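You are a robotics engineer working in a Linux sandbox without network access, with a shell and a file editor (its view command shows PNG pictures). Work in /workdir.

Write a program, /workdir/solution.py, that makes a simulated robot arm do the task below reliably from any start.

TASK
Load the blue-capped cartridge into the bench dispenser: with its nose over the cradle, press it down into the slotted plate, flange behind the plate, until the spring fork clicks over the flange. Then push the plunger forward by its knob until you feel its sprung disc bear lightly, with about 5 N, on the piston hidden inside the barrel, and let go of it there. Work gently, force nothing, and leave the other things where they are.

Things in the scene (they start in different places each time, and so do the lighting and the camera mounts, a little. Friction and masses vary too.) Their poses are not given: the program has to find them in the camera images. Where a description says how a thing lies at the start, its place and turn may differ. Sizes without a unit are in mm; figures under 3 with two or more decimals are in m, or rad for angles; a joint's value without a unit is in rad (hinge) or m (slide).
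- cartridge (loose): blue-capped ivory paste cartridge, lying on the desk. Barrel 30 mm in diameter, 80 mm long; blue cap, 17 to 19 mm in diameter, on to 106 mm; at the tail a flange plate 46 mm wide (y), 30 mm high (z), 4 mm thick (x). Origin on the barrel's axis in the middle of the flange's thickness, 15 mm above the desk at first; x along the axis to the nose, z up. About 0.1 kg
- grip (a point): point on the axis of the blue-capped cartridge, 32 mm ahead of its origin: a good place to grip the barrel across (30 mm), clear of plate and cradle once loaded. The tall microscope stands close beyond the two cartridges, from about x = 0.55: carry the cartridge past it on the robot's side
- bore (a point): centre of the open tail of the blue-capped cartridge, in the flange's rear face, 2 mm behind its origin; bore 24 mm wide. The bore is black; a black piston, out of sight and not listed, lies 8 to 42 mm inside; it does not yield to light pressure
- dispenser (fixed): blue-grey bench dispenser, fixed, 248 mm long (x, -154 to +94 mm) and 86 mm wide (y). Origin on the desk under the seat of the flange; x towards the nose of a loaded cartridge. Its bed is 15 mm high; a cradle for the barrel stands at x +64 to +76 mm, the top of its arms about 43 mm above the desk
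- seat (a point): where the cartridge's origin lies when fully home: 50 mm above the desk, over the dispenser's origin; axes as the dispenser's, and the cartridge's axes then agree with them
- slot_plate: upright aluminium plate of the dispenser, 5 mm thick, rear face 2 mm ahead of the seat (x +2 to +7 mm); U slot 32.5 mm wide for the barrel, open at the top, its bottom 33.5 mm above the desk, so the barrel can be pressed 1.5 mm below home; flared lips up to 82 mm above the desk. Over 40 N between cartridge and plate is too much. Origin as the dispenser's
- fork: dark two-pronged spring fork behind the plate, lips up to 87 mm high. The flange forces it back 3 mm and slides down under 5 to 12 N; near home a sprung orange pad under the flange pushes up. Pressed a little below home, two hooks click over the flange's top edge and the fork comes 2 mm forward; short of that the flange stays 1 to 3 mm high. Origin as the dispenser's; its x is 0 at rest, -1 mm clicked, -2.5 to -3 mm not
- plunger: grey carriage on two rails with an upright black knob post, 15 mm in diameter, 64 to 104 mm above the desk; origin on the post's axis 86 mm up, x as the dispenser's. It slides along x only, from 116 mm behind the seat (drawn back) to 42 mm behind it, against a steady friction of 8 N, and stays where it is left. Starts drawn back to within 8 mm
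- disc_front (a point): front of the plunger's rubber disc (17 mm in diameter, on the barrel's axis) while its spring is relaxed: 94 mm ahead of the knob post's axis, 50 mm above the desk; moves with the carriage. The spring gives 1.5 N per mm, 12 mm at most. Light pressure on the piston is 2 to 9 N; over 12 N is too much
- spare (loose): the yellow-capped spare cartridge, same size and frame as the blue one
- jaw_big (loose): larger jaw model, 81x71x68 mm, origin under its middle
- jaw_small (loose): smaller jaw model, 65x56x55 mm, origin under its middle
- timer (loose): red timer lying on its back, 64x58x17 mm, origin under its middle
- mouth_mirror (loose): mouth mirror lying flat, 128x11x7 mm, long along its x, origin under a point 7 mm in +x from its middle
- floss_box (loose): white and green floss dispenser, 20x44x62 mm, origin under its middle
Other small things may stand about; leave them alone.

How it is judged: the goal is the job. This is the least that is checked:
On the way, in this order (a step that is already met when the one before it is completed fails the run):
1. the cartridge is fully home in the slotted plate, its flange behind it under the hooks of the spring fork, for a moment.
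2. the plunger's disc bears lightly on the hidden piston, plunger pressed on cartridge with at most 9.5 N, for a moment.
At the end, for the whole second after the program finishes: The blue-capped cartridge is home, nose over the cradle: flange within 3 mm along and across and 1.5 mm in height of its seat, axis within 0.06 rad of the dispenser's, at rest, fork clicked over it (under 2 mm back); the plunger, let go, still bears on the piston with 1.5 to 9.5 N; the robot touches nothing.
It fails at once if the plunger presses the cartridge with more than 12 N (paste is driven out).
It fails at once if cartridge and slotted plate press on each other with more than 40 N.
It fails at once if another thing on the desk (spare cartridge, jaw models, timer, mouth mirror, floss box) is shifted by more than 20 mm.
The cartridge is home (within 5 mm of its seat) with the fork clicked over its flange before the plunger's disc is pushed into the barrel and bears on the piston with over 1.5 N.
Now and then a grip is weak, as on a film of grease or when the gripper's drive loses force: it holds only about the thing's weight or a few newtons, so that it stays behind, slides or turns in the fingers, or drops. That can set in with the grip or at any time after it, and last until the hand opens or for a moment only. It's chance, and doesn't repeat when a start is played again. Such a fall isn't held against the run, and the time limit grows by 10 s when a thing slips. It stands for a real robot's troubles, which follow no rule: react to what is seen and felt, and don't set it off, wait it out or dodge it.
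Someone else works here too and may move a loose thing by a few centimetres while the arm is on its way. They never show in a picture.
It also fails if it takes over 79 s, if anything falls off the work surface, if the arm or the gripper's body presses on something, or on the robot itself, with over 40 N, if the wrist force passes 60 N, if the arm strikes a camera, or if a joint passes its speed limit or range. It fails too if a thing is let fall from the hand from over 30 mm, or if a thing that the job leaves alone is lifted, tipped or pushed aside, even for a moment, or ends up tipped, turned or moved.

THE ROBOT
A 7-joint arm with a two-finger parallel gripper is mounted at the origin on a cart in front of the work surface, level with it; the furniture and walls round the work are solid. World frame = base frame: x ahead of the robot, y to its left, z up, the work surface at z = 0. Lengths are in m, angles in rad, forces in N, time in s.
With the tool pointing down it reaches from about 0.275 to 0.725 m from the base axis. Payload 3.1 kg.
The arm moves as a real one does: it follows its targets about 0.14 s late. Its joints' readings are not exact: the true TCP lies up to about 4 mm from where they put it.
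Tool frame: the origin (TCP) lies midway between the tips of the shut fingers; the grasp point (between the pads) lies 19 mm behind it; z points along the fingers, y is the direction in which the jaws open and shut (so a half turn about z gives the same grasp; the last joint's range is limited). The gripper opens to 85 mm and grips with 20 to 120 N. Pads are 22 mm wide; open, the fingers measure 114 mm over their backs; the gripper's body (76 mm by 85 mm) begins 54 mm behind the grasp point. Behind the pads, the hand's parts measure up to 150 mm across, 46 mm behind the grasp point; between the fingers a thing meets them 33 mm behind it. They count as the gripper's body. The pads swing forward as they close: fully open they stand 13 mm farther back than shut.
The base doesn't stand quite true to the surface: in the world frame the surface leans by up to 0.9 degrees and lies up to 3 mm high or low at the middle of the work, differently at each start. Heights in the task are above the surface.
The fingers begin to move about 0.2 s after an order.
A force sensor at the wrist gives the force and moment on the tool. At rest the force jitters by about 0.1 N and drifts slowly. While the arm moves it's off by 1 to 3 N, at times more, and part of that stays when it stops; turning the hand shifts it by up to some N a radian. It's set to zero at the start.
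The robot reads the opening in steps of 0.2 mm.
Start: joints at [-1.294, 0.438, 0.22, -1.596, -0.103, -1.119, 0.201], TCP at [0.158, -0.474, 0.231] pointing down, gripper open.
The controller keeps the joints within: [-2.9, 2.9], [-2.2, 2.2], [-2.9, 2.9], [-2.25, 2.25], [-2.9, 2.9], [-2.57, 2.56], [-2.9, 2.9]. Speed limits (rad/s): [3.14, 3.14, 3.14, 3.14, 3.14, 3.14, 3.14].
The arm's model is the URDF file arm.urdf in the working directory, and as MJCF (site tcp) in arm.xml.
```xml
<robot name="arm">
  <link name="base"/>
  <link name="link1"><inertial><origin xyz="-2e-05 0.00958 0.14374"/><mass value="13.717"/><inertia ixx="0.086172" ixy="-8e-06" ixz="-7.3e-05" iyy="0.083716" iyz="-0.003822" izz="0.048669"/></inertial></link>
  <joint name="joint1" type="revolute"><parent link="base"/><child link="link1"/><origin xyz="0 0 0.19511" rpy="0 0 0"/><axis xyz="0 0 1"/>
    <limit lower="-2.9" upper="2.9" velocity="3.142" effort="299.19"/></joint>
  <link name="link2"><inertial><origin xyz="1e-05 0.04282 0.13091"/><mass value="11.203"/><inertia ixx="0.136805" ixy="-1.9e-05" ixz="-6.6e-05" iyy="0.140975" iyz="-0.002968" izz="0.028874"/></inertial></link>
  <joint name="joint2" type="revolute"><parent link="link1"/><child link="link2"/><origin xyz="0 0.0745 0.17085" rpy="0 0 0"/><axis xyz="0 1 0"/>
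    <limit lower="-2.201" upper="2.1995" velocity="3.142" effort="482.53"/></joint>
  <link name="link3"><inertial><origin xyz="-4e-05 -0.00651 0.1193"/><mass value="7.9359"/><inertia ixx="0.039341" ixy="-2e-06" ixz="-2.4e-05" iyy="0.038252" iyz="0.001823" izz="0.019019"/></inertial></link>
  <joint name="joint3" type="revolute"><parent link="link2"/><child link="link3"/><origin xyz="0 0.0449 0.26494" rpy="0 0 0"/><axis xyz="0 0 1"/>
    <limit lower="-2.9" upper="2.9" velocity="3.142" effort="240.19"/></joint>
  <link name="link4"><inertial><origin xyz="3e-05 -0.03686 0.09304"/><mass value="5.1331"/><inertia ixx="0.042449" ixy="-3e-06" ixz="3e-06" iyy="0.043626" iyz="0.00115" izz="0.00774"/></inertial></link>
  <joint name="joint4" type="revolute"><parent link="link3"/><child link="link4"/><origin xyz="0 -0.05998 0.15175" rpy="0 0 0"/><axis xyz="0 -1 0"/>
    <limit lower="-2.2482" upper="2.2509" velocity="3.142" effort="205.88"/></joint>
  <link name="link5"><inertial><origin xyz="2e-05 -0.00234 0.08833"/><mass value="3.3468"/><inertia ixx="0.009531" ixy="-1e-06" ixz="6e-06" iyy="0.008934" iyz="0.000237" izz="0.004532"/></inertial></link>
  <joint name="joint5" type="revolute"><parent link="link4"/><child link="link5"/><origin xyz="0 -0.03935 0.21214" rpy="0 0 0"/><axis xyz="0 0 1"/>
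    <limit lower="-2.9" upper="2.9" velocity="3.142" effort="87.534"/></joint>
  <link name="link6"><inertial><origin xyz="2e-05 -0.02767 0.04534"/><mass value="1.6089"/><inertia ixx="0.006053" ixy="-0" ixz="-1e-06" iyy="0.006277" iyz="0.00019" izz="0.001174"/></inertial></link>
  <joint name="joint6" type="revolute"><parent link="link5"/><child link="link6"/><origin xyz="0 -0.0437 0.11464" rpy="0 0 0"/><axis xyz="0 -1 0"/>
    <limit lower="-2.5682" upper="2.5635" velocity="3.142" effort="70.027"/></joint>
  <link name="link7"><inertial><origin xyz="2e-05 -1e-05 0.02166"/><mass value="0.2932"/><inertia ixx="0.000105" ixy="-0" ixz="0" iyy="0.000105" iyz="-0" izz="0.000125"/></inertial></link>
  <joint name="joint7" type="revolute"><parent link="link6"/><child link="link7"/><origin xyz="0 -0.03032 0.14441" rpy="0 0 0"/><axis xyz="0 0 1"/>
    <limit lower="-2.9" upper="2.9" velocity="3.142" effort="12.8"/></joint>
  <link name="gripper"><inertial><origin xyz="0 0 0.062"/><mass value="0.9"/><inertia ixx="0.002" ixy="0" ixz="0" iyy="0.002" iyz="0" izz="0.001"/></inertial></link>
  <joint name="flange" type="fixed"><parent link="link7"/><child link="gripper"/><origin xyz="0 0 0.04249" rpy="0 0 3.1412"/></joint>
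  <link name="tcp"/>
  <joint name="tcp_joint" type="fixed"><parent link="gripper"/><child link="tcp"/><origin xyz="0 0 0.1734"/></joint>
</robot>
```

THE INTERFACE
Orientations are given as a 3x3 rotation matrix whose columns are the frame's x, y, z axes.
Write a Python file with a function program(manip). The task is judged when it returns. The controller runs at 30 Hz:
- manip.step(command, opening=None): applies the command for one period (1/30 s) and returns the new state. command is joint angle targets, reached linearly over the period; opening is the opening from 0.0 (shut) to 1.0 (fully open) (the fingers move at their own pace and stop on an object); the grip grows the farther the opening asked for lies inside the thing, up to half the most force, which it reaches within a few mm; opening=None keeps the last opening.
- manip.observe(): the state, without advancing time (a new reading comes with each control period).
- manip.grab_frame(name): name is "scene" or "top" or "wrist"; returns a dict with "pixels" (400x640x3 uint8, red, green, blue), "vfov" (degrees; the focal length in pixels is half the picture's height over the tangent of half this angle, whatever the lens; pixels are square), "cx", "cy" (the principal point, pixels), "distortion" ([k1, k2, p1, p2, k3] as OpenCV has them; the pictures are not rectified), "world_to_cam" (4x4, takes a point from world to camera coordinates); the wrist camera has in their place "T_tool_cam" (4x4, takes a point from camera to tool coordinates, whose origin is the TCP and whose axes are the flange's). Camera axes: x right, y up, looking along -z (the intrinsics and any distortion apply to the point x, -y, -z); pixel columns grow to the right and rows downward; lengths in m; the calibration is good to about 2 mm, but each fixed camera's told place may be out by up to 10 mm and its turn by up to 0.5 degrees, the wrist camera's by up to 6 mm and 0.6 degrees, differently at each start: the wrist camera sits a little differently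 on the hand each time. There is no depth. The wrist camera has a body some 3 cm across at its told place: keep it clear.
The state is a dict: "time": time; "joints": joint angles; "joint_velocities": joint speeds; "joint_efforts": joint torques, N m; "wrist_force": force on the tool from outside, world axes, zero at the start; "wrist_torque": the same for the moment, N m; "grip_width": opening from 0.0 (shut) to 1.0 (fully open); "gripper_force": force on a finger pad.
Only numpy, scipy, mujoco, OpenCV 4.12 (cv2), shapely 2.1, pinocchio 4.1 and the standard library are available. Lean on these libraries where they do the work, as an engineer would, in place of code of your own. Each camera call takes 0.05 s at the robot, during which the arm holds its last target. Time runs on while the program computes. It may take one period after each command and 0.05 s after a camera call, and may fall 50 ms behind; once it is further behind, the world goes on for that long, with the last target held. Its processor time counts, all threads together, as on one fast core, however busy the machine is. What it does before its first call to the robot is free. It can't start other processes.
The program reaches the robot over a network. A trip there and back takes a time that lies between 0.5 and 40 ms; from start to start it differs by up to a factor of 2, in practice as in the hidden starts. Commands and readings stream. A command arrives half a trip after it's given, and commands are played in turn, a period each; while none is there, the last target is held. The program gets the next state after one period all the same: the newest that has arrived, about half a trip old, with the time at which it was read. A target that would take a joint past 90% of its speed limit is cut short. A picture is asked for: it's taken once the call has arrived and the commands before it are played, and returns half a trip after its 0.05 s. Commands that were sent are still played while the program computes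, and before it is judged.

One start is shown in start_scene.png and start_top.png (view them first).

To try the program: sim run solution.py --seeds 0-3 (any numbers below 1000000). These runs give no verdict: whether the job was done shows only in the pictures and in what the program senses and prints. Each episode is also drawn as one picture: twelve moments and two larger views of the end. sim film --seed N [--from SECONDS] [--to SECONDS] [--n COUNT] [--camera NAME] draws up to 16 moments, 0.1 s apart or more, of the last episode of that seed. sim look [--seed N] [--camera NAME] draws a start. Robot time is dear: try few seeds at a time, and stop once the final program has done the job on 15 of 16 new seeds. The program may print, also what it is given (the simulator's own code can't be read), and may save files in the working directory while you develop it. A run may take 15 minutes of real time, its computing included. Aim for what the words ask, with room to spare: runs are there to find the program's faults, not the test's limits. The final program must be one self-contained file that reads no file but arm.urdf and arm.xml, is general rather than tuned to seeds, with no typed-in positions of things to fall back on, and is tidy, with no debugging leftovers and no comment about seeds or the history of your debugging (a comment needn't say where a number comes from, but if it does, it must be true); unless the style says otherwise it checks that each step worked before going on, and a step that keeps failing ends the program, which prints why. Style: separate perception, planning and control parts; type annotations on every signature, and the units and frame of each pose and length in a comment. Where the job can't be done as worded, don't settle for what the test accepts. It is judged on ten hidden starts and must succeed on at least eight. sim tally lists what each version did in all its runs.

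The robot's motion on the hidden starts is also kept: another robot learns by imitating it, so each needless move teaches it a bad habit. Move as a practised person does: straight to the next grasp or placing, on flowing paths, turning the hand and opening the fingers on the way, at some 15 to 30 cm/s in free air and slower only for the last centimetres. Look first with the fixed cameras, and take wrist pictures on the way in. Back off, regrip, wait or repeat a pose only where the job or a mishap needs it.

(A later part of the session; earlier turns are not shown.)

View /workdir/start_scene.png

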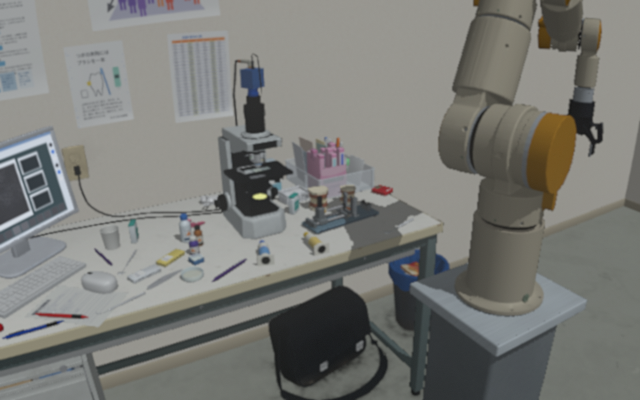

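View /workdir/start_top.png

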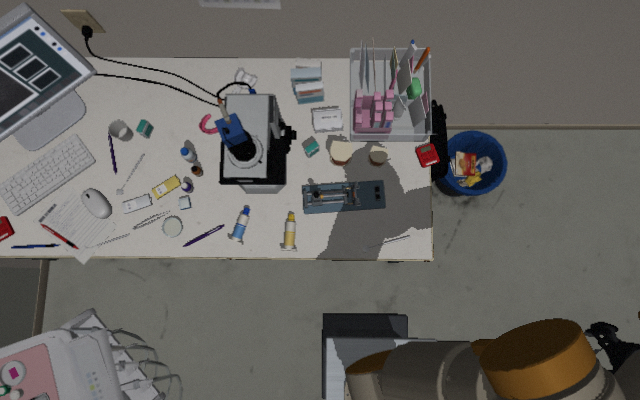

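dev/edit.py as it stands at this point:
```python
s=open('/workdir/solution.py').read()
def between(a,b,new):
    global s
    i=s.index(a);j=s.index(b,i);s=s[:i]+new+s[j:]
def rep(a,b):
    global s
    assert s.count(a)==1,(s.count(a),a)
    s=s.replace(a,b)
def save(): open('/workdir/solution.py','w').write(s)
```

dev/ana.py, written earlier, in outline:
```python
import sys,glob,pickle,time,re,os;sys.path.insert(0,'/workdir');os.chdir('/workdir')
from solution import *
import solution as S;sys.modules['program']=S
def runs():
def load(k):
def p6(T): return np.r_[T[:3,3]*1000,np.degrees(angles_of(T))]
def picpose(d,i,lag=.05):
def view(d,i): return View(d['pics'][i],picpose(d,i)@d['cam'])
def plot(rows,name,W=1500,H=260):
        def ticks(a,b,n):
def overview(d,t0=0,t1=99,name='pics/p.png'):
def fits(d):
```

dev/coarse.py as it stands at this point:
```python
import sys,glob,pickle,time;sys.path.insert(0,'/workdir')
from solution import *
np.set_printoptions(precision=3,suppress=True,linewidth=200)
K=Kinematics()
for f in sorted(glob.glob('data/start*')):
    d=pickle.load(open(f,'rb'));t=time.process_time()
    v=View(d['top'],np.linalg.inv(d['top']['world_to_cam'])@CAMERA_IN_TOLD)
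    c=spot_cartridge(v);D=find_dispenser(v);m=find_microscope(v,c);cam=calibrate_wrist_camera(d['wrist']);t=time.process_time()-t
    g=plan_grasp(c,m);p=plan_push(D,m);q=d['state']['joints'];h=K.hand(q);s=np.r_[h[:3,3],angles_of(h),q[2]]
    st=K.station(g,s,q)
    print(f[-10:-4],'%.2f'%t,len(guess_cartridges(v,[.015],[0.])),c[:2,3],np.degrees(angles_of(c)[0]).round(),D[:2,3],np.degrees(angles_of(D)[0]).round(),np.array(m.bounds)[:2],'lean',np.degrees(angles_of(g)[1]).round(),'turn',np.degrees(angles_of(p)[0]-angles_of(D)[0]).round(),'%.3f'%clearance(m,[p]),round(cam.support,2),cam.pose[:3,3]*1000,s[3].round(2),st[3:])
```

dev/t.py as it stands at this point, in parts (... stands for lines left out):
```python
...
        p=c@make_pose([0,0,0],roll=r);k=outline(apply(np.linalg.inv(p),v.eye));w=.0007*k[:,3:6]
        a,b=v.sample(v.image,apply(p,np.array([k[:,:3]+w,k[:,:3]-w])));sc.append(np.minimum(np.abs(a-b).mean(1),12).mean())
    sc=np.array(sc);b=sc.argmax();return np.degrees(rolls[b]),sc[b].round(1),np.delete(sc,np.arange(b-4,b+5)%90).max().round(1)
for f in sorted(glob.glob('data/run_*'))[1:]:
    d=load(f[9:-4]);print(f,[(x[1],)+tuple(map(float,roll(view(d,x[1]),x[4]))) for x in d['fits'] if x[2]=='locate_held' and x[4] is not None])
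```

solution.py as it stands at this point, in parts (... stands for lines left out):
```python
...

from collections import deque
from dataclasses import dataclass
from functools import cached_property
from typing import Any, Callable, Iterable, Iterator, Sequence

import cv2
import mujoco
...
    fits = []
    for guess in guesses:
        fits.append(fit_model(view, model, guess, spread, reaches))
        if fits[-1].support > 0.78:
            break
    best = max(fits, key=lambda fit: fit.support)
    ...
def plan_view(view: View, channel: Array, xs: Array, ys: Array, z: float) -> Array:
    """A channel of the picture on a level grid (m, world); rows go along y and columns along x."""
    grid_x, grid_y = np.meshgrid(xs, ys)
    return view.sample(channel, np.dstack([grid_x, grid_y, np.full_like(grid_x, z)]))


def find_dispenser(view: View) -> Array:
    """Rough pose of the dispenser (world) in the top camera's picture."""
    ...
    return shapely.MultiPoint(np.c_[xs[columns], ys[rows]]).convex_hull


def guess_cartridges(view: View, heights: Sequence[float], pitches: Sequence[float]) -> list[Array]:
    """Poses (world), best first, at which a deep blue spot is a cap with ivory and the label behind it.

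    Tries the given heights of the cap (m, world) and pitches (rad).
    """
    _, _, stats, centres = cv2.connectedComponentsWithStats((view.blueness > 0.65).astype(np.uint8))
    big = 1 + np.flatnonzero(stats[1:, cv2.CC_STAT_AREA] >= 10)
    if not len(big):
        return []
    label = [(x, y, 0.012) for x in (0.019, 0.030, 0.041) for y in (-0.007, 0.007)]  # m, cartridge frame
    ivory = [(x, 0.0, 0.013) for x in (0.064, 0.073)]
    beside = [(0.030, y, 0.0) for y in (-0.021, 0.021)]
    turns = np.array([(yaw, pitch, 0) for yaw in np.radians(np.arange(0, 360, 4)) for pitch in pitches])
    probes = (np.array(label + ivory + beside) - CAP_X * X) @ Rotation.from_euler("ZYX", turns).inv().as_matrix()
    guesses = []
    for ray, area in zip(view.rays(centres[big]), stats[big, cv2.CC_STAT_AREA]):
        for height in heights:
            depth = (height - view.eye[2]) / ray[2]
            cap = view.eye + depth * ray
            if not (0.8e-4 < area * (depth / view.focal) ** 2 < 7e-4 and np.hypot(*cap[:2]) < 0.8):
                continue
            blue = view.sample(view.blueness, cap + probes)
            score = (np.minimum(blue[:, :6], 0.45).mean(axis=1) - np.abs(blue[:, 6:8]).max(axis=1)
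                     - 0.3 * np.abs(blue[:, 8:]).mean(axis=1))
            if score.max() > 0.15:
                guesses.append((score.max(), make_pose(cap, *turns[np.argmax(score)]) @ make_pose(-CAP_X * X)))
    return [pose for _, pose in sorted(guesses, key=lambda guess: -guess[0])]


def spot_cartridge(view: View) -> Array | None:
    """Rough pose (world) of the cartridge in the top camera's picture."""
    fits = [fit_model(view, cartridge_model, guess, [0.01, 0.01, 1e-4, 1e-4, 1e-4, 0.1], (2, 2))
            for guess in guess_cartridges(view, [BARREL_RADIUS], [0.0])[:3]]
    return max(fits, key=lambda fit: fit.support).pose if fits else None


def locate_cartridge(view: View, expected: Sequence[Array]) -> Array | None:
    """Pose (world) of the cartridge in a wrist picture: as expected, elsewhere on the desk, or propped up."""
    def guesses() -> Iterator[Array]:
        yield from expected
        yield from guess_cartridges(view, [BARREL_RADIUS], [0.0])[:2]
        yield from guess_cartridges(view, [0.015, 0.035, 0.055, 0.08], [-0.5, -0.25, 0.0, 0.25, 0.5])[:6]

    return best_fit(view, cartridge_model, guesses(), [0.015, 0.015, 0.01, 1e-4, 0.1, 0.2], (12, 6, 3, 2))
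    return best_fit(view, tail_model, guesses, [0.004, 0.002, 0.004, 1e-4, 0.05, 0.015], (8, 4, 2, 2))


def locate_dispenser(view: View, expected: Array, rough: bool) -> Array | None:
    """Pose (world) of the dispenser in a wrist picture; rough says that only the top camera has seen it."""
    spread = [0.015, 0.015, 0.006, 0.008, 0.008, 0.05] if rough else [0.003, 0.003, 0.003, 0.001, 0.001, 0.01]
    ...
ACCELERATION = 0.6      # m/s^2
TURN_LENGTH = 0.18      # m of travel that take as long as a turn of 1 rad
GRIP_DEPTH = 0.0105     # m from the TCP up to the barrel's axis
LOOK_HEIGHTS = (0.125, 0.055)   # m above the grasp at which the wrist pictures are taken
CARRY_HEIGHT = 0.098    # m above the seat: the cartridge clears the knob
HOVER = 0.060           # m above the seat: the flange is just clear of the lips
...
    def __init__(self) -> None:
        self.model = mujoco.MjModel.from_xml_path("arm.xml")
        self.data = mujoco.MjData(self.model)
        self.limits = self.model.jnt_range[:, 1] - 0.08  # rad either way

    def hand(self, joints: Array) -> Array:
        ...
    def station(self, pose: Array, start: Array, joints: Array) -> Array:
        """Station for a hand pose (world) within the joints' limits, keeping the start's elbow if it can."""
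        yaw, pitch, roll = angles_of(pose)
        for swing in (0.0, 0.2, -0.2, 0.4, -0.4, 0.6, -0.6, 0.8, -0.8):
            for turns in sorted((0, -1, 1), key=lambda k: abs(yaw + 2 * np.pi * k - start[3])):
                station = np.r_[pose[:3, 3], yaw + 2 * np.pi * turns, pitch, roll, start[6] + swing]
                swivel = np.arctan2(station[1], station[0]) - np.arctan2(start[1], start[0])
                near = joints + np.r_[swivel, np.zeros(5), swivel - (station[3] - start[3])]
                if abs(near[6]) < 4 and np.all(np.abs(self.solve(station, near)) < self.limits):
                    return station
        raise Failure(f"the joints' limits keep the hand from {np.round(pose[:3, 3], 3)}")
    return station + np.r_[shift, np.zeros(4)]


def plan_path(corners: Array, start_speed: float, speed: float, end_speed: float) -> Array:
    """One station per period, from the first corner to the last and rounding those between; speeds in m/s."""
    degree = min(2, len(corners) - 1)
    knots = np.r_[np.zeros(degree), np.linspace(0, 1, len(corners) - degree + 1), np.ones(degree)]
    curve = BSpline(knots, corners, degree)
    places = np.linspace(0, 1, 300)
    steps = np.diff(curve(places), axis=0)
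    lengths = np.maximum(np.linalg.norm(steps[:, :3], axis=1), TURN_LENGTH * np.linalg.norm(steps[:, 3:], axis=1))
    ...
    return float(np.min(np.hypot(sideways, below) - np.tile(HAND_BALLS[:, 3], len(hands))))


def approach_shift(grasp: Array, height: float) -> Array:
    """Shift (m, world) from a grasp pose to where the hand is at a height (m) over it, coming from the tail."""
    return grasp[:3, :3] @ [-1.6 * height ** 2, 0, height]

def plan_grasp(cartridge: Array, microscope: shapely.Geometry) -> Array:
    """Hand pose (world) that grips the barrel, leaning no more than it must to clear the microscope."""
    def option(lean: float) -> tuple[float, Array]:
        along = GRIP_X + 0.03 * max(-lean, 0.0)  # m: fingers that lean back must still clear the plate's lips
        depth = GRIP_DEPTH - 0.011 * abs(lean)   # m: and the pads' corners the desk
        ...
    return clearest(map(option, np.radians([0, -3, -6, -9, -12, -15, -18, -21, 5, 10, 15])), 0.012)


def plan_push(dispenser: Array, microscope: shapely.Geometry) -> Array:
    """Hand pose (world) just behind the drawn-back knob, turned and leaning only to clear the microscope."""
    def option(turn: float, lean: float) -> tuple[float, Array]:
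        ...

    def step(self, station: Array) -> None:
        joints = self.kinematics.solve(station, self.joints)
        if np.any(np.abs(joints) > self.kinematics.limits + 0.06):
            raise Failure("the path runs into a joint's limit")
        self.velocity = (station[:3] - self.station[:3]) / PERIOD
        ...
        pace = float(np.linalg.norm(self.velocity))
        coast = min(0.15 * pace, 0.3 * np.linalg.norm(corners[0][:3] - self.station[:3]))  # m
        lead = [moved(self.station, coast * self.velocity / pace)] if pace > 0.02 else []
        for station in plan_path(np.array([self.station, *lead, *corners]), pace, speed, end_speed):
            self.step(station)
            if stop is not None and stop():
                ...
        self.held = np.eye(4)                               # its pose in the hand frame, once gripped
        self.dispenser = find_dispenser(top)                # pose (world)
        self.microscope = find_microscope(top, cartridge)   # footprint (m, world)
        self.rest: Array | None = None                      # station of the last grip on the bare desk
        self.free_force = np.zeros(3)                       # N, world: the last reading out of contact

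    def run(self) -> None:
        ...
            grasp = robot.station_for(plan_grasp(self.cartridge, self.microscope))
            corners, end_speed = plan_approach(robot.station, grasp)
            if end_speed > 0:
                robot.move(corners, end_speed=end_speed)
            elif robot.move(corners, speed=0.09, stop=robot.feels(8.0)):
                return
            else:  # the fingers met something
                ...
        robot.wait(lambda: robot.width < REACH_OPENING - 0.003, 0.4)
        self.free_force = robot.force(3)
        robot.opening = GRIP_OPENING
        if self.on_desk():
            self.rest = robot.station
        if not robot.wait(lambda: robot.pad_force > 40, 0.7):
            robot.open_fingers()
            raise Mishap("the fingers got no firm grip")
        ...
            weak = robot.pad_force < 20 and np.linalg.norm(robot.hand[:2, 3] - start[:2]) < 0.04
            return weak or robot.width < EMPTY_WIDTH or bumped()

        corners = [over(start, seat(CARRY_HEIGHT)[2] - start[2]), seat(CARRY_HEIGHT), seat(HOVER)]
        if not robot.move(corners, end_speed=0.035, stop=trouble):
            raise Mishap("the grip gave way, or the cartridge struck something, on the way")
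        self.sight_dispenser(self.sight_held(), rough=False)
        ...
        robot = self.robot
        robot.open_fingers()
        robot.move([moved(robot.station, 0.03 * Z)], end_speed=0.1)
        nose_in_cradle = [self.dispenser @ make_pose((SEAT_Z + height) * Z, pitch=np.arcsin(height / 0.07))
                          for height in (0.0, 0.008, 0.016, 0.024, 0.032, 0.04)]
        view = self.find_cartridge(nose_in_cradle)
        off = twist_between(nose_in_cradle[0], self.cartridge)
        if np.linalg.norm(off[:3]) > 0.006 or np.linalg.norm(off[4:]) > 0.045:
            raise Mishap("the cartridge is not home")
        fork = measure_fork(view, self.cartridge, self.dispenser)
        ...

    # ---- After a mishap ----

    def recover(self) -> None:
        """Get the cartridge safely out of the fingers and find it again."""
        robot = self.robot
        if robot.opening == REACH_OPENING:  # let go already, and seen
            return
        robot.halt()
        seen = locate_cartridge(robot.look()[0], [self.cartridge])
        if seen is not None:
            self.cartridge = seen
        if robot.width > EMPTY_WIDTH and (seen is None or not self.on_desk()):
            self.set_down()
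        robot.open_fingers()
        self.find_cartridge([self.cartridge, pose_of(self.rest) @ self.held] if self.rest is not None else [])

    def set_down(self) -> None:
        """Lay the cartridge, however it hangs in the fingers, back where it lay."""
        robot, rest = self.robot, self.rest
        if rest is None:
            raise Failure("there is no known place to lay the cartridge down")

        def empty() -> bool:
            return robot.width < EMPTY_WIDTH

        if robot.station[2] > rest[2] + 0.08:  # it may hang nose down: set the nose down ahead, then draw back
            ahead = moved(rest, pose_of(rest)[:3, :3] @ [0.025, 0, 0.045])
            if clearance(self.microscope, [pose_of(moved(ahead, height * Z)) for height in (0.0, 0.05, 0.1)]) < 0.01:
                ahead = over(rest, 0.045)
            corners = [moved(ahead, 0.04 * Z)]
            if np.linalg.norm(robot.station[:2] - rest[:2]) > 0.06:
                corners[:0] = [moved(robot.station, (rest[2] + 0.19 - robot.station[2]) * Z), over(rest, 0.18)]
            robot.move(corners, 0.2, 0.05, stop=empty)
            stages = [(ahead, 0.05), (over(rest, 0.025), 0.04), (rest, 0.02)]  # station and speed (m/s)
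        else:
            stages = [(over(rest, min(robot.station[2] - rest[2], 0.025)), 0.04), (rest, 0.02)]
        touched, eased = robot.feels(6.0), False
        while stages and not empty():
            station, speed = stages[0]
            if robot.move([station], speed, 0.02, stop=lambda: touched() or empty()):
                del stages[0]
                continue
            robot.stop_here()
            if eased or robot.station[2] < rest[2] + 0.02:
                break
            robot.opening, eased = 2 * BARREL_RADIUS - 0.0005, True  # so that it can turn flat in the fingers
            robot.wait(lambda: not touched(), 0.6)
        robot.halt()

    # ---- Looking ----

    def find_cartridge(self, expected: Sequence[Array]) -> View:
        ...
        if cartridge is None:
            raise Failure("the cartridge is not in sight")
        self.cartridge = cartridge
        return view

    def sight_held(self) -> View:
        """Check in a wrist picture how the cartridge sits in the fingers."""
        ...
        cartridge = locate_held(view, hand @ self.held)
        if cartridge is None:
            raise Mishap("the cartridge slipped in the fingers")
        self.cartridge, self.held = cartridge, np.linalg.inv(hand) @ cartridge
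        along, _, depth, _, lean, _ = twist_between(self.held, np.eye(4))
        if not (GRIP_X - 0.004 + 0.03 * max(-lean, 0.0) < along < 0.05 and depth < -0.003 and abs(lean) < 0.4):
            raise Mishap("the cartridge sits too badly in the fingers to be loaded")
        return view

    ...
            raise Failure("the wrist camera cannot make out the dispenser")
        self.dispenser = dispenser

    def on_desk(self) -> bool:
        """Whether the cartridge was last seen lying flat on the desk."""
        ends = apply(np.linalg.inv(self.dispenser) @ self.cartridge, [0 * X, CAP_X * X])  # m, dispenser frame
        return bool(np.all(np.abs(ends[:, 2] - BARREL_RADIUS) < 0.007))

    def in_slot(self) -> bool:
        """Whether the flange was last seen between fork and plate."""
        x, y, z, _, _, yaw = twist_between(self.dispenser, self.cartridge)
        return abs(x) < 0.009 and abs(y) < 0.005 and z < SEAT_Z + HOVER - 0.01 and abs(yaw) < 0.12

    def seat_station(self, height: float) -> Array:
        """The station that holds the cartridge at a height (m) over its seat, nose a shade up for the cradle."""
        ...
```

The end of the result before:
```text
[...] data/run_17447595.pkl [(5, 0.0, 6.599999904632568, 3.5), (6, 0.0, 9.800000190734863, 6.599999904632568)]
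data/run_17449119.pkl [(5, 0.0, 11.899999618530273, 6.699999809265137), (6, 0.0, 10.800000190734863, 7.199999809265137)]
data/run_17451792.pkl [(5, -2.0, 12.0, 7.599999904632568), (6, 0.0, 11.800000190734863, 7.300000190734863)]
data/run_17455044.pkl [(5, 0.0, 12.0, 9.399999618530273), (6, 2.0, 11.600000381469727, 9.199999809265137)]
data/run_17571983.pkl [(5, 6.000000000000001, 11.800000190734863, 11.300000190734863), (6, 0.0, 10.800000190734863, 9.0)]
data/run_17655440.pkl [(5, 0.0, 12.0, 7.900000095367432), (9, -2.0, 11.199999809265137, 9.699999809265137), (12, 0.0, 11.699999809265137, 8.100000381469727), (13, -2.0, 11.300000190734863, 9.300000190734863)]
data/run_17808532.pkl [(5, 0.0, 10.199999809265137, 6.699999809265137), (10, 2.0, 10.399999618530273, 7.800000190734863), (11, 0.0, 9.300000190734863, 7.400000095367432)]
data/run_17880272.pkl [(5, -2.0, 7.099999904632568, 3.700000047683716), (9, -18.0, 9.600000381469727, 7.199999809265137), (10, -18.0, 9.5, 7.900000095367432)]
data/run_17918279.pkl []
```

```bash
cd /workdir/dev; python3 - <<'E'
from edit import *
between("def guess_cartridges(","def spot_cartridge(",'''def guess_cartridges(view: View, heights: Sequence[float], pitches: Sequence[float]) -> list[Array]:
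    """Poses (world), best first, at which a deep blue spot is a cap with ivory and the label behind it.

    Tries the given heights of the cap (m, world) and pitches (rad).
    """
    spots: list[tuple[Array, int]] = []  # centre and area, pixels
    for level in (0.48, 0.75):
        _, _, stats, centres = cv2.connectedComponentsWithStats((view.blueness > level).astype(np.uint8))
        spots += [(centre, area) for centre, area in zip(centres[1:], stats[1:, cv2.CC_STAT_AREA])
                  if area >= 10 and all(np.linalg.norm(centre - known) > 2 for known, _ in spots)]
    label = [(x, y, 0.012) for x in (0.019, 0.030, 0.041) for y in (-0.007, 0.007)]  # m, cartridge frame
    ivory = [(x, 0.0, 0.013) for x in (0.064, 0.073)]
    beside = [(0.030, y, 0.0) for y in (-0.021, 0.021)]
    turns = np.array([(yaw, pitch, 0) for pitch in pitches for yaw in np.radians(np.arange(0, 360, 4))])
    probes = (np.array(label + ivory + beside) - CAP_X * X) @ Rotation.from_euler("ZYX", turns).inv().as_matrix()
    guesses = []
    for (centre, area), height in product(spots, heights):
        ray = view.rays(centre)[0]
        depth = (height - view.eye[2]) / ray[2]
        cap = view.eye + depth * ray
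        if not (0.6e-4 < area * (depth / view.focal) ** 2 < 7e-4 and np.hypot(*cap[:2]) < 0.8):
            continue
        blue = np.maximum(view.sample(view.blueness, cap + probes), 0)
        score = np.minimum(blue[:, :6], 0.45).mean(axis=1) - blue[:, 6:8].max(axis=1) - 0.3 * blue[:, 8:].mean(axis=1)
        for scores, angles in zip(np.split(score, len(pitches)), np.split(turns, len(pitches))):
            if scores.max() > 0.12:
                guesses.append((scores.max(), make_pose(cap, *angles[np.argmax(scores)]) @ make_pose(-CAP_X * X)))
    return [pose for _, pose in sorted(guesses, key=lambda guess: -guess[0])]


''')
rep("from functools import cached_property\n","from functools import cached_property\nfrom itertools import product\n")
rep("[BARREL_RADIUS], [0.0])[:3]]","[BARREL_RADIUS], [0.0])[:5]]")
rep("[0.015, 0.035, 0.055, 0.08], [-0.5, -0.25, 0.0, 0.25, 0.5])[:6]","[0.015, 0.04, 0.065, 0.09], [-0.6, -0.3, 0.0, 0.3, 0.6])[:16]")
rep("support > 0.78","support > 0.72")
rep('''def locate_dispenser(''','''def measure_roll(view: View, cartridge: Array) -> float:
    """The turn (rad, -pi/2 to pi/2) about its axis that lays a cartridge's flange on the edges in the picture."""
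    corners = np.array([(-0.002, y, z) for y, z in ((-0.023, -0.015), (0.023, -0.015), (0.023, 0.015), (-0.023, 0.015))])
    rolls, contrasts = np.radians(np.arange(-90, 90, 2)), []
    for roll in rolls:
        pose = cartridge @ make_pose(np.zeros(3), roll=roll)
        eye = apply(np.linalg.inv(pose), view.eye)
        outline = np.vstack([edge(eye, start, end, start + end, DARKER, 12)[1:-1]
                             for start, end in zip(corners, np.roll(corners, 1, axis=0))])
        points, margin = outline[:, :3], 0.0007 * outline[:, 3:6]
        outer, inner = view.sample(view.image, apply(pose, [points + margin, points - margin]))
        contrasts.append(np.log1p(np.abs(outer - inner).mean(axis=1) / 4).mean())
    return float(rolls[np.argmax(contrasts)])


def locate_dispenser(''')
rep("edge(eye, start, end, start + end, DARKER, 12)","edge(eye, start, end, (start + end) * [0, 1, 1], DARKER, 12)")
rep("self.model.jnt_range[:, 1] - 0.08  # rad either way","self.model.jnt_range[:, 1] - 0.02  # rad either way")
rep("for swing in (0.0, 0.2, -0.2, 0.4, -0.4, 0.6, -0.6, 0.8, -0.8):","margins = np.r_[np.full(6, 0.06), 0.22]  # rad, for the moves to and from the station\n        for swing in sorted(np.arange(-1.2, 1.3, 0.15), key=abs):")
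rep("np.abs(self.solve(station, near)) < self.limits):","np.abs(self.solve(station, near)) < self.limits - margins):")
rep("self.kinematics.limits + 0.06","self.kinematics.limits")
rep('''def plan_path(corners: Array, start_speed: float, speed: float, end_speed: float) -> Array:
    """One station per period, from the first corner to the last and rounding those between; speeds in m/s."""
    degree = min(2, len(corners) - 1)
    knots = np.r_[np.zeros(degree), np.linspace(0, 1, len(corners) - degree + 1), np.ones(degree)]
    curve = BSpline(knots, corners, degree)
    places''','''def rounded(corners: Sequence[Array]) -> BSpline:
    """A curve of stations over 0 to 1, from the first corner to the last and rounding those between."""
    degree = min(2, len(corners) - 1)
    knots = np.r_[np.zeros(degree), np.linspace(0, 1, len(corners) - degree + 1), np.ones(degree)]
    return BSpline(knots, np.array(corners), degree)


def plan_path(corners: Sequence[Array], start_speed: float, speed: float, end_speed: float) -> Array:
    """One station per period along the rounded corners; speeds in m/s."""
    curve = rounded(corners)
    places''')
rep("plan_path(np.array([self.station, *lead, *corners]), pace","plan_path([self.station, *lead, *corners], pace")
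rep('''def approach_shift(''','''def skirt(microscope: shapely.Geometry, start: Array, corners: list[Array]) -> list[Array]:
    """The corners from a start, with the longest stretch bent towards the robot if it would graze the microscope."""
    route = [start, *corners]
    longest = int(np.argmax(np.linalg.norm(np.diff(route, axis=0)[:, :2], axis=1)))
    middle = (route[longest] + route[longest + 1]) / 2
    wanted = min(0.015, clearance(microscope, [pose_of(start), pose_of(corners[-1])]) - 0.003)
    options = [corners] + [[*corners[:longest], moved(middle, -pull * X), *corners[longest:]] for pull in (0.04, 0.08)]
    gaps = []
    for option in options:
        gaps.append(clearance(microscope, [pose_of(place) for place in rounded([start, *option])(np.linspace(0, 1, 20))]))
        if gaps[-1] > wanted:
            break
    return options[np.argmax(gaps)]


def approach_shift(''')
between("    def option(lean: float)","def plan_push(",'''    def option(lean: float, roll: float) -> tuple[float, Array]:
        along = GRIP_X + LIP_ALLOWANCE * max(-lean, 0.0)
        depth = GRIP_DEPTH - 0.011 * abs(lean) - 0.02 * abs(roll)  # m: the pads' corners must clear the desk
        grasp = cartridge @ make_pose(along * X, pitch=lean, roll=roll) @ make_pose(-depth * Z)
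        way_in = [shifted(grasp, approach_shift(grasp, height)) for height in np.linspace(0, 0.15, 4)]
        return clearance(microscope, way_in), grasp

    angles = [(0, 0), (-3, 0), (-6, 0), (-9, 0), (-12, 0), (-6, 6), (-12, 6), (-15, 0), (-18, 0), (-18, 6), (-21, 0),
              (-21, 6), (6, 0), (12, 0), (0, -6), (12, 6), (12, -6)]
    return clearest((option(*pair) for pair in np.radians(angles)), 0.012)


''')
rep("LOOK_HEIGHTS = ","LIP_ALLOWANCE = 0.03    # m farther along the barrel per rad of leaning back, so the fingers clear the plate\nLOOK_HEIGHTS = ")
rep("        self.rest: Array | None = None                      # station of the last grip on the bare desk\n","        self.rest = cartridge                               # its pose (world) when last picked from the desk\n        self.tumbled = False                                # whether it may have rolled about its axis\n")
rep("            self.rest = robot.station\n","            self.rest = self.cartridge\n")
rep("                robot.move(corners, end_speed=end_speed)\n            elif","                robot.move(skirt(self.microscope, robot.station, corners), end_speed=end_speed)\n            elif")
rep("if not robot.move(corners, end_speed=0.035, stop=trouble):","if not robot.move(skirt(self.microscope, robot.station, corners), end_speed=0.035, stop=trouble):")
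rep("        corners = [over(start, seat(CARRY_HEIGHT)[2] - start[2]), seat(CARRY_HEIGHT), seat(HOVER)]\n","        corners = [over(start, max(seat(CARRY_HEIGHT)[2] - start[2], 0.05)), seat(CARRY_HEIGHT), seat(HOVER)]\n")
between("    def recover(","    # ---- Looking",'''    def recover(self) -> None:
        """Get the cartridge safely out of the fingers and find it again."""
        robot = self.robot
        self.tumbled = True
        if robot.opening == REACH_OPENING:  # let go already, and seen
            return
        robot.halt()
        if robot.width > EMPTY_WIDTH:
            seen = locate_cartridge(robot.look()[0], [self.rest])
            if seen is None or not self.on_desk(seen):
                self.set_down()
        robot.open_fingers()
        self.find_cartridge([self.rest, *self.poses_in_slot()])

    def set_down(self) -> None:
        """Lay the cartridge, however it hangs in the fingers, back where it lay."""
        robot = self.robot
        roll = np.clip(-angles_of(self.held)[2], -0.55, 0.55)  # rad: so that the flange comes to lie flat
        rest = robot.station_for(plan_grasp(self.rest @ make_pose(np.zeros(3), roll=roll), self.microscope))

        def empty() -> bool:
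            return robot.width < EMPTY_WIDTH

        stages = [(over(rest, min(robot.station[2] - rest[2], 0.025)), 0.04), (rest, 0.02)]  # station, speed (m/s)
        far = np.linalg.norm(robot.station[:2] - rest[:2]) > 0.06
        if far or robot.station[2] > rest[2] + 0.08:  # it may hang nose down: land the nose ahead, then draw back
            ahead = moved(rest, self.rest[:3, :3] @ [0.025, 0, 0.045])
            if clearance(self.microscope, [pose_of(moved(ahead, height * Z)) for height in (0.0, 0.05, 0.1)]) < 0.01:
                ahead = over(rest, 0.045)
            corners = [moved(robot.station, (rest[2] + 0.19 - robot.station[2]) * Z), over(rest, 0.18)] if far else []
            robot.move(skirt(self.microscope, robot.station, [*corners, moved(ahead, 0.04 * Z)]), 0.2, 0.05, stop=empty)
            stages.insert(0, (ahead, 0.05))
        touched, eased = robot.feels(6.0), False
        while stages and not empty():
            station, speed = stages[0]
            if robot.move([station], speed, 0.02, stop=lambda: touched() or empty()):
                del stages[0]
                continue
            robot.stop_here()
            if eased or robot.station[2] < rest[2] + 0.02:
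                break
            robot.opening, eased = 2 * BARREL_RADIUS - 0.0005, True  # so that it can turn flat in the fingers
            robot.wait(lambda: not touched(), 0.6)
        robot.halt()

''')
rep("if self.on_desk():","if self.on_desk(self.cartridge):")
rep('''    def on_desk(self) -> bool:
        """Whether the cartridge was last seen lying flat on the desk."""
        ends = apply(np.linalg.inv(self.dispenser) @ self.cartridge,''','''    def on_desk(self, cartridge: Array) -> bool:
        """Whether a pose (world) of the cartridge lies flat on the desk."""
        ends = apply(np.linalg.inv(self.dispenser) @ cartridge,''')
rep("z < SEAT_Z + HOVER - 0.01 and abs(yaw) < 0.12\n",'''z < SEAT_Z + 0.04 and abs(yaw) < 0.12

    def poses_in_slot(self) -> list[Array]:
        """Poses (world) of the cartridge with its nose in the cradle: home, then with the flange ever higher."""
        return [self.dispenser @ make_pose((SEAT_Z + height) * Z, pitch=np.arcsin(height / 0.075))
                for height in np.arange(0, 0.05, 0.008)]
''')
between("        nose_in_cradle = ","        if np.linalg.norm(off[:3])",'''        view = self.find_cartridge(self.poses_in_slot())
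        off = twist_between(self.dispenser @ make_pose(SEAT_Z * Z), self.cartridge)
''')
between("        self.cartridge, self.held = cartridge, np.linalg.inv(hand) @ cartridge","        return view\n\n    def sight_dispenser",'''        roll = measure_roll(view, cartridge) if self.tumbled else 0.0
        if abs(roll) > 0.08:
            cartridge = cartridge @ make_pose(np.zeros(3), roll=roll)
        self.cartridge, self.held = cartridge, np.linalg.inv(hand) @ cartridge
        along = -self.held[:3, 3] @ self.held[:3, 0]  # m from the flange to the TCP
        depth = apply(self.held, along * X)[2]        # m from the TCP up to the barrel's axis
        _, pitch, roll = angles_of(self.held)
        if not (GRIP_X - 0.006 + LIP_ALLOWANCE * max(pitch, 0.0) < along + depth * np.tan(pitch) + 0.002 < 0.052
                and depth > 0.002 and abs(pitch) < 0.4 and abs(roll) < 0.6):
            raise Mishap("the cartridge sits too badly in the fingers to be loaded")
''')
between("        along = -self.held[:3, 3] @","            raise Mishap(\"the cartridge sits too",'''        _, pitch, roll = angles_of(self.held)
        along = -self.held[0, 3] / self.held[0, 0]  # m from the flange to the middle of the pads
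        depth = apply(self.held, along * X)[2]      # m from the TCP up to the barrel's axis
        least = GRIP_X - 0.005 + LIP_ALLOWANCE * max(pitch, 0.0)
        if not (least < along < 0.05 and depth > 0.002 and abs(pitch) < 0.4 and abs(roll) < 0.6):
''')
save()
E
cat > fake.py <<'E'
# kinematic stand-in: perfect perception, ideal contact; checks limits, clearances and smoothness on random layouts
from ana import *
from collections import Counter
class W: pass
class Fake:
    def __init__(s,w): s.w=w;s.q=np.array([-1.294,0.438,0.22,-1.596,-0.103,-1.119,0.201]);s.t=0;s.width=.085;s.Q=[];s.H=[];s.held=None;s.F=np.zeros(3);s.knob=-.116;s.car=[]
    def observe(s): return dict(time=s.t,joints=s.q,joint_velocities=np.zeros(7),wrist_force=s.F,grip_width=s.width/.085,gripper_force=60.*(s.held is not None))
    def grab_frame(s,n): s.t+=.08;return dict(world_to_cam=np.eye(4))
    def step(s,q,o):
        w=s.w;s.q=q;s.t+=1/30;h=KIN.hand(q);s.Q.append(q);s.H.append(h);o*=.085;s.width+=np.clip(o-s.width,-.004,.004)
        if s.held is not None and o>.035:s.held=None;w.c=w.D@make_pose(.05*Z)
        near=np.linalg.norm(h[:3,3]-apply(w.c,.036*X))<.02
        if near and s.width<.029 and o>.01:
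            s.width=.0285
            if s.held is None:s.held=np.linalg.inv(h)@w.c
        s.F=np.zeros(3);Di=np.linalg.inv(w.D)
        if s.held is not None:
            w.c=h@s.held;p=(Di@w.c)[:3,3];s.car.append(Di@w.c)
            if np.hypot(*p[:2])<.01:s.F[2]=max(.0485-p[2],0)*1e4
        p=(Di@h)[:3,3]
        if s.width<.002 and p[2]<.1 and p[0]+.0185>=s.knob-1e-5 and p[0]<-.06:s.knob=p[0]+.0185;s.F=-w.D[:3,0]*(8+1500*max(s.knob+.07,0))
        if w.move is not None and np.linalg.norm(h[:3,3]-w.c[:3,3])<.27:w.c=shifted(w.c,w.move)@make_pose([0,0,0],w.turn);w.move=None
        return s.observe()
S.View=lambda *a:None;S.calibrate_wrist_camera=lambda f:Fit(np.eye(4),1);S.measure_fork=lambda *a:-.001
rng=np.random.default_rng(0);out=Counter();rows=[];import io,contextlib
for n in range(int(sys.argv[1])):
    w=W();w.D=make_pose([rng.uniform(.49,.585),rng.uniform(-.04,.08),0],rng.uniform(-1.85,-1.3))
    mic=shapely.Polygon([(.56,.268),(.56,.44),(.74,.44),(.74,.245),(.69,.245)]);solid=mic.union(shapely.transform(shapely.box(-.154,-.043,.094,.043),lambda p:p@w.D[:2,:2].T+w.D[:2,3]))
    def ok(c): return solid.distance(shapely.LineString(apply(c,[0*X,.1*X])[:,:2]))>.025
    while 1:
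        w.c=make_pose([rng.uniform(.39,.55),rng.uniform(.17,.44),.015],rng.uniform(-.75,.55));a=rng.uniform(0,7);w.move=rng.uniform(0,.035)*np.array([np.cos(a),np.sin(a),0]);w.turn=rng.uniform(-.2,.2)
        if ok(w.c) and ok(shifted(w.c,w.move)):break
    c0=w.c
    S.spot_cartridge=lambda v:w.c;S.find_dispenser=lambda v:w.D;S.find_microscope=lambda *a:mic;S.locate_cartridge=S.locate_held=lambda *a:w.c;S.locate_dispenser=lambda *a:w.D
    f=Fake(w);b=io.StringIO()
    with contextlib.redirect_stdout(b):S.program(f)
    msg=b.getvalue()[:40];out[msg]+=1
    if not msg.startswith('Done'):print(p6(c0),p6(w.D),b.getvalue(),f.t);continue
    Q=np.array(f.Q);gaps=[clearance(mic,[h]) for h in f.H[::2]];H=np.array([np.linalg.inv(w.D)@h for h in f.H])
    pts=np.array([apply(c,[[x,y,-.015] for x,y in((0,.023),(0,-.023),(0,0),(.04,0),(.08,0),(.1,0))]) for c in f.car]).reshape(-1,3)
    kn=np.hypot(np.maximum(np.hypot(pts[:,0]+.112,pts[:,1])-.012,0),np.maximum(pts[:,2]-.104,0)).min()
    i=H[:,0,3][len(H)*2//3:].argmin()+len(H)*2//3;late=H[:i][(np.arange(i)>len(H)//3)];k=np.argmin(np.abs(late[:,0,3]-.032)+late[:,2,3]);P=late[k:,:3,3]
    kg=np.hypot(np.maximum(np.abs(P[:,0]+.116)-.0185,0),np.maximum(P[:,2]-.104,0)).min();fg=np.hypot(np.maximum(np.abs(P[:,0]-.002)-.023,0),np.maximum(P[:,2]-.087,0)).min()
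    rows.append([min(gaps)*1000,kn*1000,kg*1000,fg*1000,np.abs(np.diff(Q,axis=0)).max()*30,np.abs(Q[:,6]).max(),np.abs(Q[:,3]).max(),Q[:,2].max(),f.t])
    if min(gaps)<.003:print('gap',round(min(gaps)*1000),'at',np.argmin(gaps)/15,p6(c0)[[0,1,3]],p6(w.D)[[0,1,3]])
print(out);print('mic knob-carry knob-fingers fork-fingers qd q7 q4 q3 T');print(np.percentile(rows,[0,5,50,95,100],axis=0))
E
python3 fake.py 150
cat > det.py <<'E'
from ana import *
bad=n=0
for f in sorted(glob.glob('data/run_*'))[2:]:
    d=load(f[9:-4]);o=[]
    for x in d['fits']:
        if x[2]=='locate_cartridge':
            t=time.process_time();c=locate_cartridge(view(d,x[1]),[]);t=time.process_time()-t
            o.append('%d:%s(%d)'%(x[1],'none' if c is None else 'new' if x[4] is None else '%.0f'%(np.linalg.norm(c[:3,3]-x[4][:3,3])*1000),t*1000))
        if x[2]=='locate_held' and x[4] is not None:o.append('r%d'%np.degrees(measure_roll(view(d,x[1]),x[4])).round())
    print(f,*o)
E
python3 det.py; cd ..; python3 dev/coarse.py | cut -c1-130
```

```text
gap -1 at 11.066666666666666 [437.95 284.13 -40.86] [ 578.83   57.9  -105.91]
gap -1 at 11.466666666666667 [394.54 364.19 -41.78] [566.18  70.82 -97.61]
gap 2 at 11.066666666666666 [397.6  281.94   7.89] [556.86  78.74 -88.42]
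[422.09 266.83  15.    25.71   0.     0.  ] [ 544.75   72.08    0.   -104.57    0.      0.  ] Stopped: the microscope leaves the hand no room
 11.20666666666664
[544.38 236.41  15.   -28.73   0.     0.  ] [531.43 -21.35   0.   -89.64   0.     0.  ] Stopped: the microscope leaves the hand no room
 3.7533333333333307
Counter({'Done: the fork has clicked and the disc ': 148, 'Stopped: the microscope leaves the hand ': 2})
mic knob-carry knob-fingers fork-fingers qd q7 q4 q3 T
[[-1.32 18.47  0.    5.38  0.73  1.36  1.78  0.22 17.61]
 [ 9.14 24.77  0.    7.12  0.78  1.65  1.81  0.22 17.74]
 [25.18 28.97  4.    7.12  0.99  2.18  1.87  0.22 18.31]
 [68.36 53.46 12.23  7.12  1.26  2.74  1.95  0.47 19.  ]
 [91.27 69.52 13.82 18.68  3.6   2.84  2.13  0.74 19.31]]
data/run_17447595.pkl 3:0(41) 4:0(19) r2 r0 7:none(55)
data/run_17449119.pkl 3:0(23) 4:0(23) r0 r0 7:none(193)
data/run_17451792.pkl 3:0(25) 4:0(19) r0 r0 7:0(42)
data/run_17455044.pkl 3:0(21) 4:0(19) r2 r0 7:none(132)
data/run_17571983.pkl 3:0(23) 4:0(24) r2 r2 7:none(41) 8:none(34)
data/run_17655440.pkl 3:0(71) 4:0(20) r0 7:none(73) 8:0(19) r-2 10:0(56) 11:0(47) r0 r0 14:none(107)
data/run_17808532.pkl 3:0(20) 4:0(20) r0 6:0(20) 7:0(19) 8:0(21) 9:0(20) r0 r0 12:none(95)
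356514 0.09 2 [0.455 0.312] -32.0 [0.519 0.02 ] -77.0 [0.557 0.26 ] lean 0.0 turn 0.0 0.094 1.0 [-81.746 -16.029 140.45 ] 1.89 [5.
359830 0.08 3 [0.412 0.371] -5.0 [ 0.519 -0.007] -104.0 [0.569 0.247] lean -0.0 turn 0.0 0.038 1.0 [-82.599 -22.258 139.888] 1.89 
102636 0.07 2 [0.414 0.415] -22.0 [0.531 0.066] -88.0 [0.56 0.24] lean -0.0 turn 0.0 0.030 0.96 [-78.996 -20.747 139.207] 1.89 [ 5
103314 0.07 3 [0.428 0.413] 3.0 [0.519 0.074] -102.0 [0.569 0.247] lean -0.0 turn 10.0 0.014 1.0 [-83.755 -21.438 142.059] 1.89 [ 
105976 0.08 4 [0.494 0.288] -20.0 [ 0.551 -0.029] -102.0 [0.557 0.248] lean -12.0 turn 0.0 0.054 0.93 [-78.386 -20.253 146.496] 1.
106649 0.08 3 [0.483 0.243] -40.0 [ 0.519 -0.015] -97.0 [0.56  0.242] lean -3.0 turn 0.0 0.048 0.95 [-75.255 -22.125 144.291] 1.89
113328 0.08 3 [0.396 0.364] -2.0 [0.499 0.069] -93.0 [0.566 0.246] lean -0.0 turn 0.0 0.045 1.0 [-79.443 -22.01  137.256] 1.89 [ 6
121281 0.08 3 [0.402 0.304] 22.0 [0.576 0.056] -98.0 [0.56  0.249] lean -0.0 turn 30.0 0.022 0.96 [-79.365 -18.407 139.975] 1.89 [
127830 0.09 5 [0.539 0.229] -8.0 [ 0.576 -0.019] -82.0 [0.563 0.243] lean -18.0 turn 0.0 0.058 1.0 [-80.751 -18.397 139.877] 1.89 
128664 0.07 3 [0.516 0.179] 22.0 [ 0.573 -0.024] -82.0 [0.572 0.25 ] lean -0.0 turn 0.0 0.075 0.98 [-79.483 -22.767 140.016] 1.89 
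134673 0.07 2 [0.435 0.352] -2.0 [ 0.513 -0.035] -100.0 [0.566 0.264] lean 0.0 turn 0.0 0.072 1.0 [-82.971 -16.422 144.478] 1.89 [
135945 0.07 2 [0.482 0.256] -6.0 [0.518 0.022] -103.0 [0.548 0.249] lean -9.0 turn 20.0 0.026 0.98 [-84.083 -22.345 142.871] 1.89 
141450 0.07 2 [0.447 0.414] -14.0 [0.528 0.04 ] -99.0 [0.56  0.254] lean 0.0 turn 20.0 0.030 1.0 [-77.397 -19.999 138.082] 1.89 [6
141900 0.07 2 [0.457 0.429] -22.0 [0.569 0.041] -97.0 [0.575 0.251] lean -0.0 turn 20.0 0.022 1.0 [-79.597 -23.167 138.841] 1.89 [
Traceback (most recent call last):
  File "/workdir/dev/det.py", line 7, in <module>
    t=time.process_time();c=locate_cartridge(view(d,x[1]),[]);t=time.process_time()-t
                            ~~~~~~~~~~~~~~~~^^^^^^^^^^^^^^^^^
  File "/workdir/solution.py", line 383, in locate_cartridge
    return best_fit(view, cartridge_model, guesses(), [0.015, 0.015, 0.01, 1e-4, 0.1, 0.2], (12, 6, 3, 2))
  File "/workdir/solution.py", line 286, in best_fit
    best = max(fits, key=lambda fit: fit.support)
ValueError: max() iterable argument is empty
```

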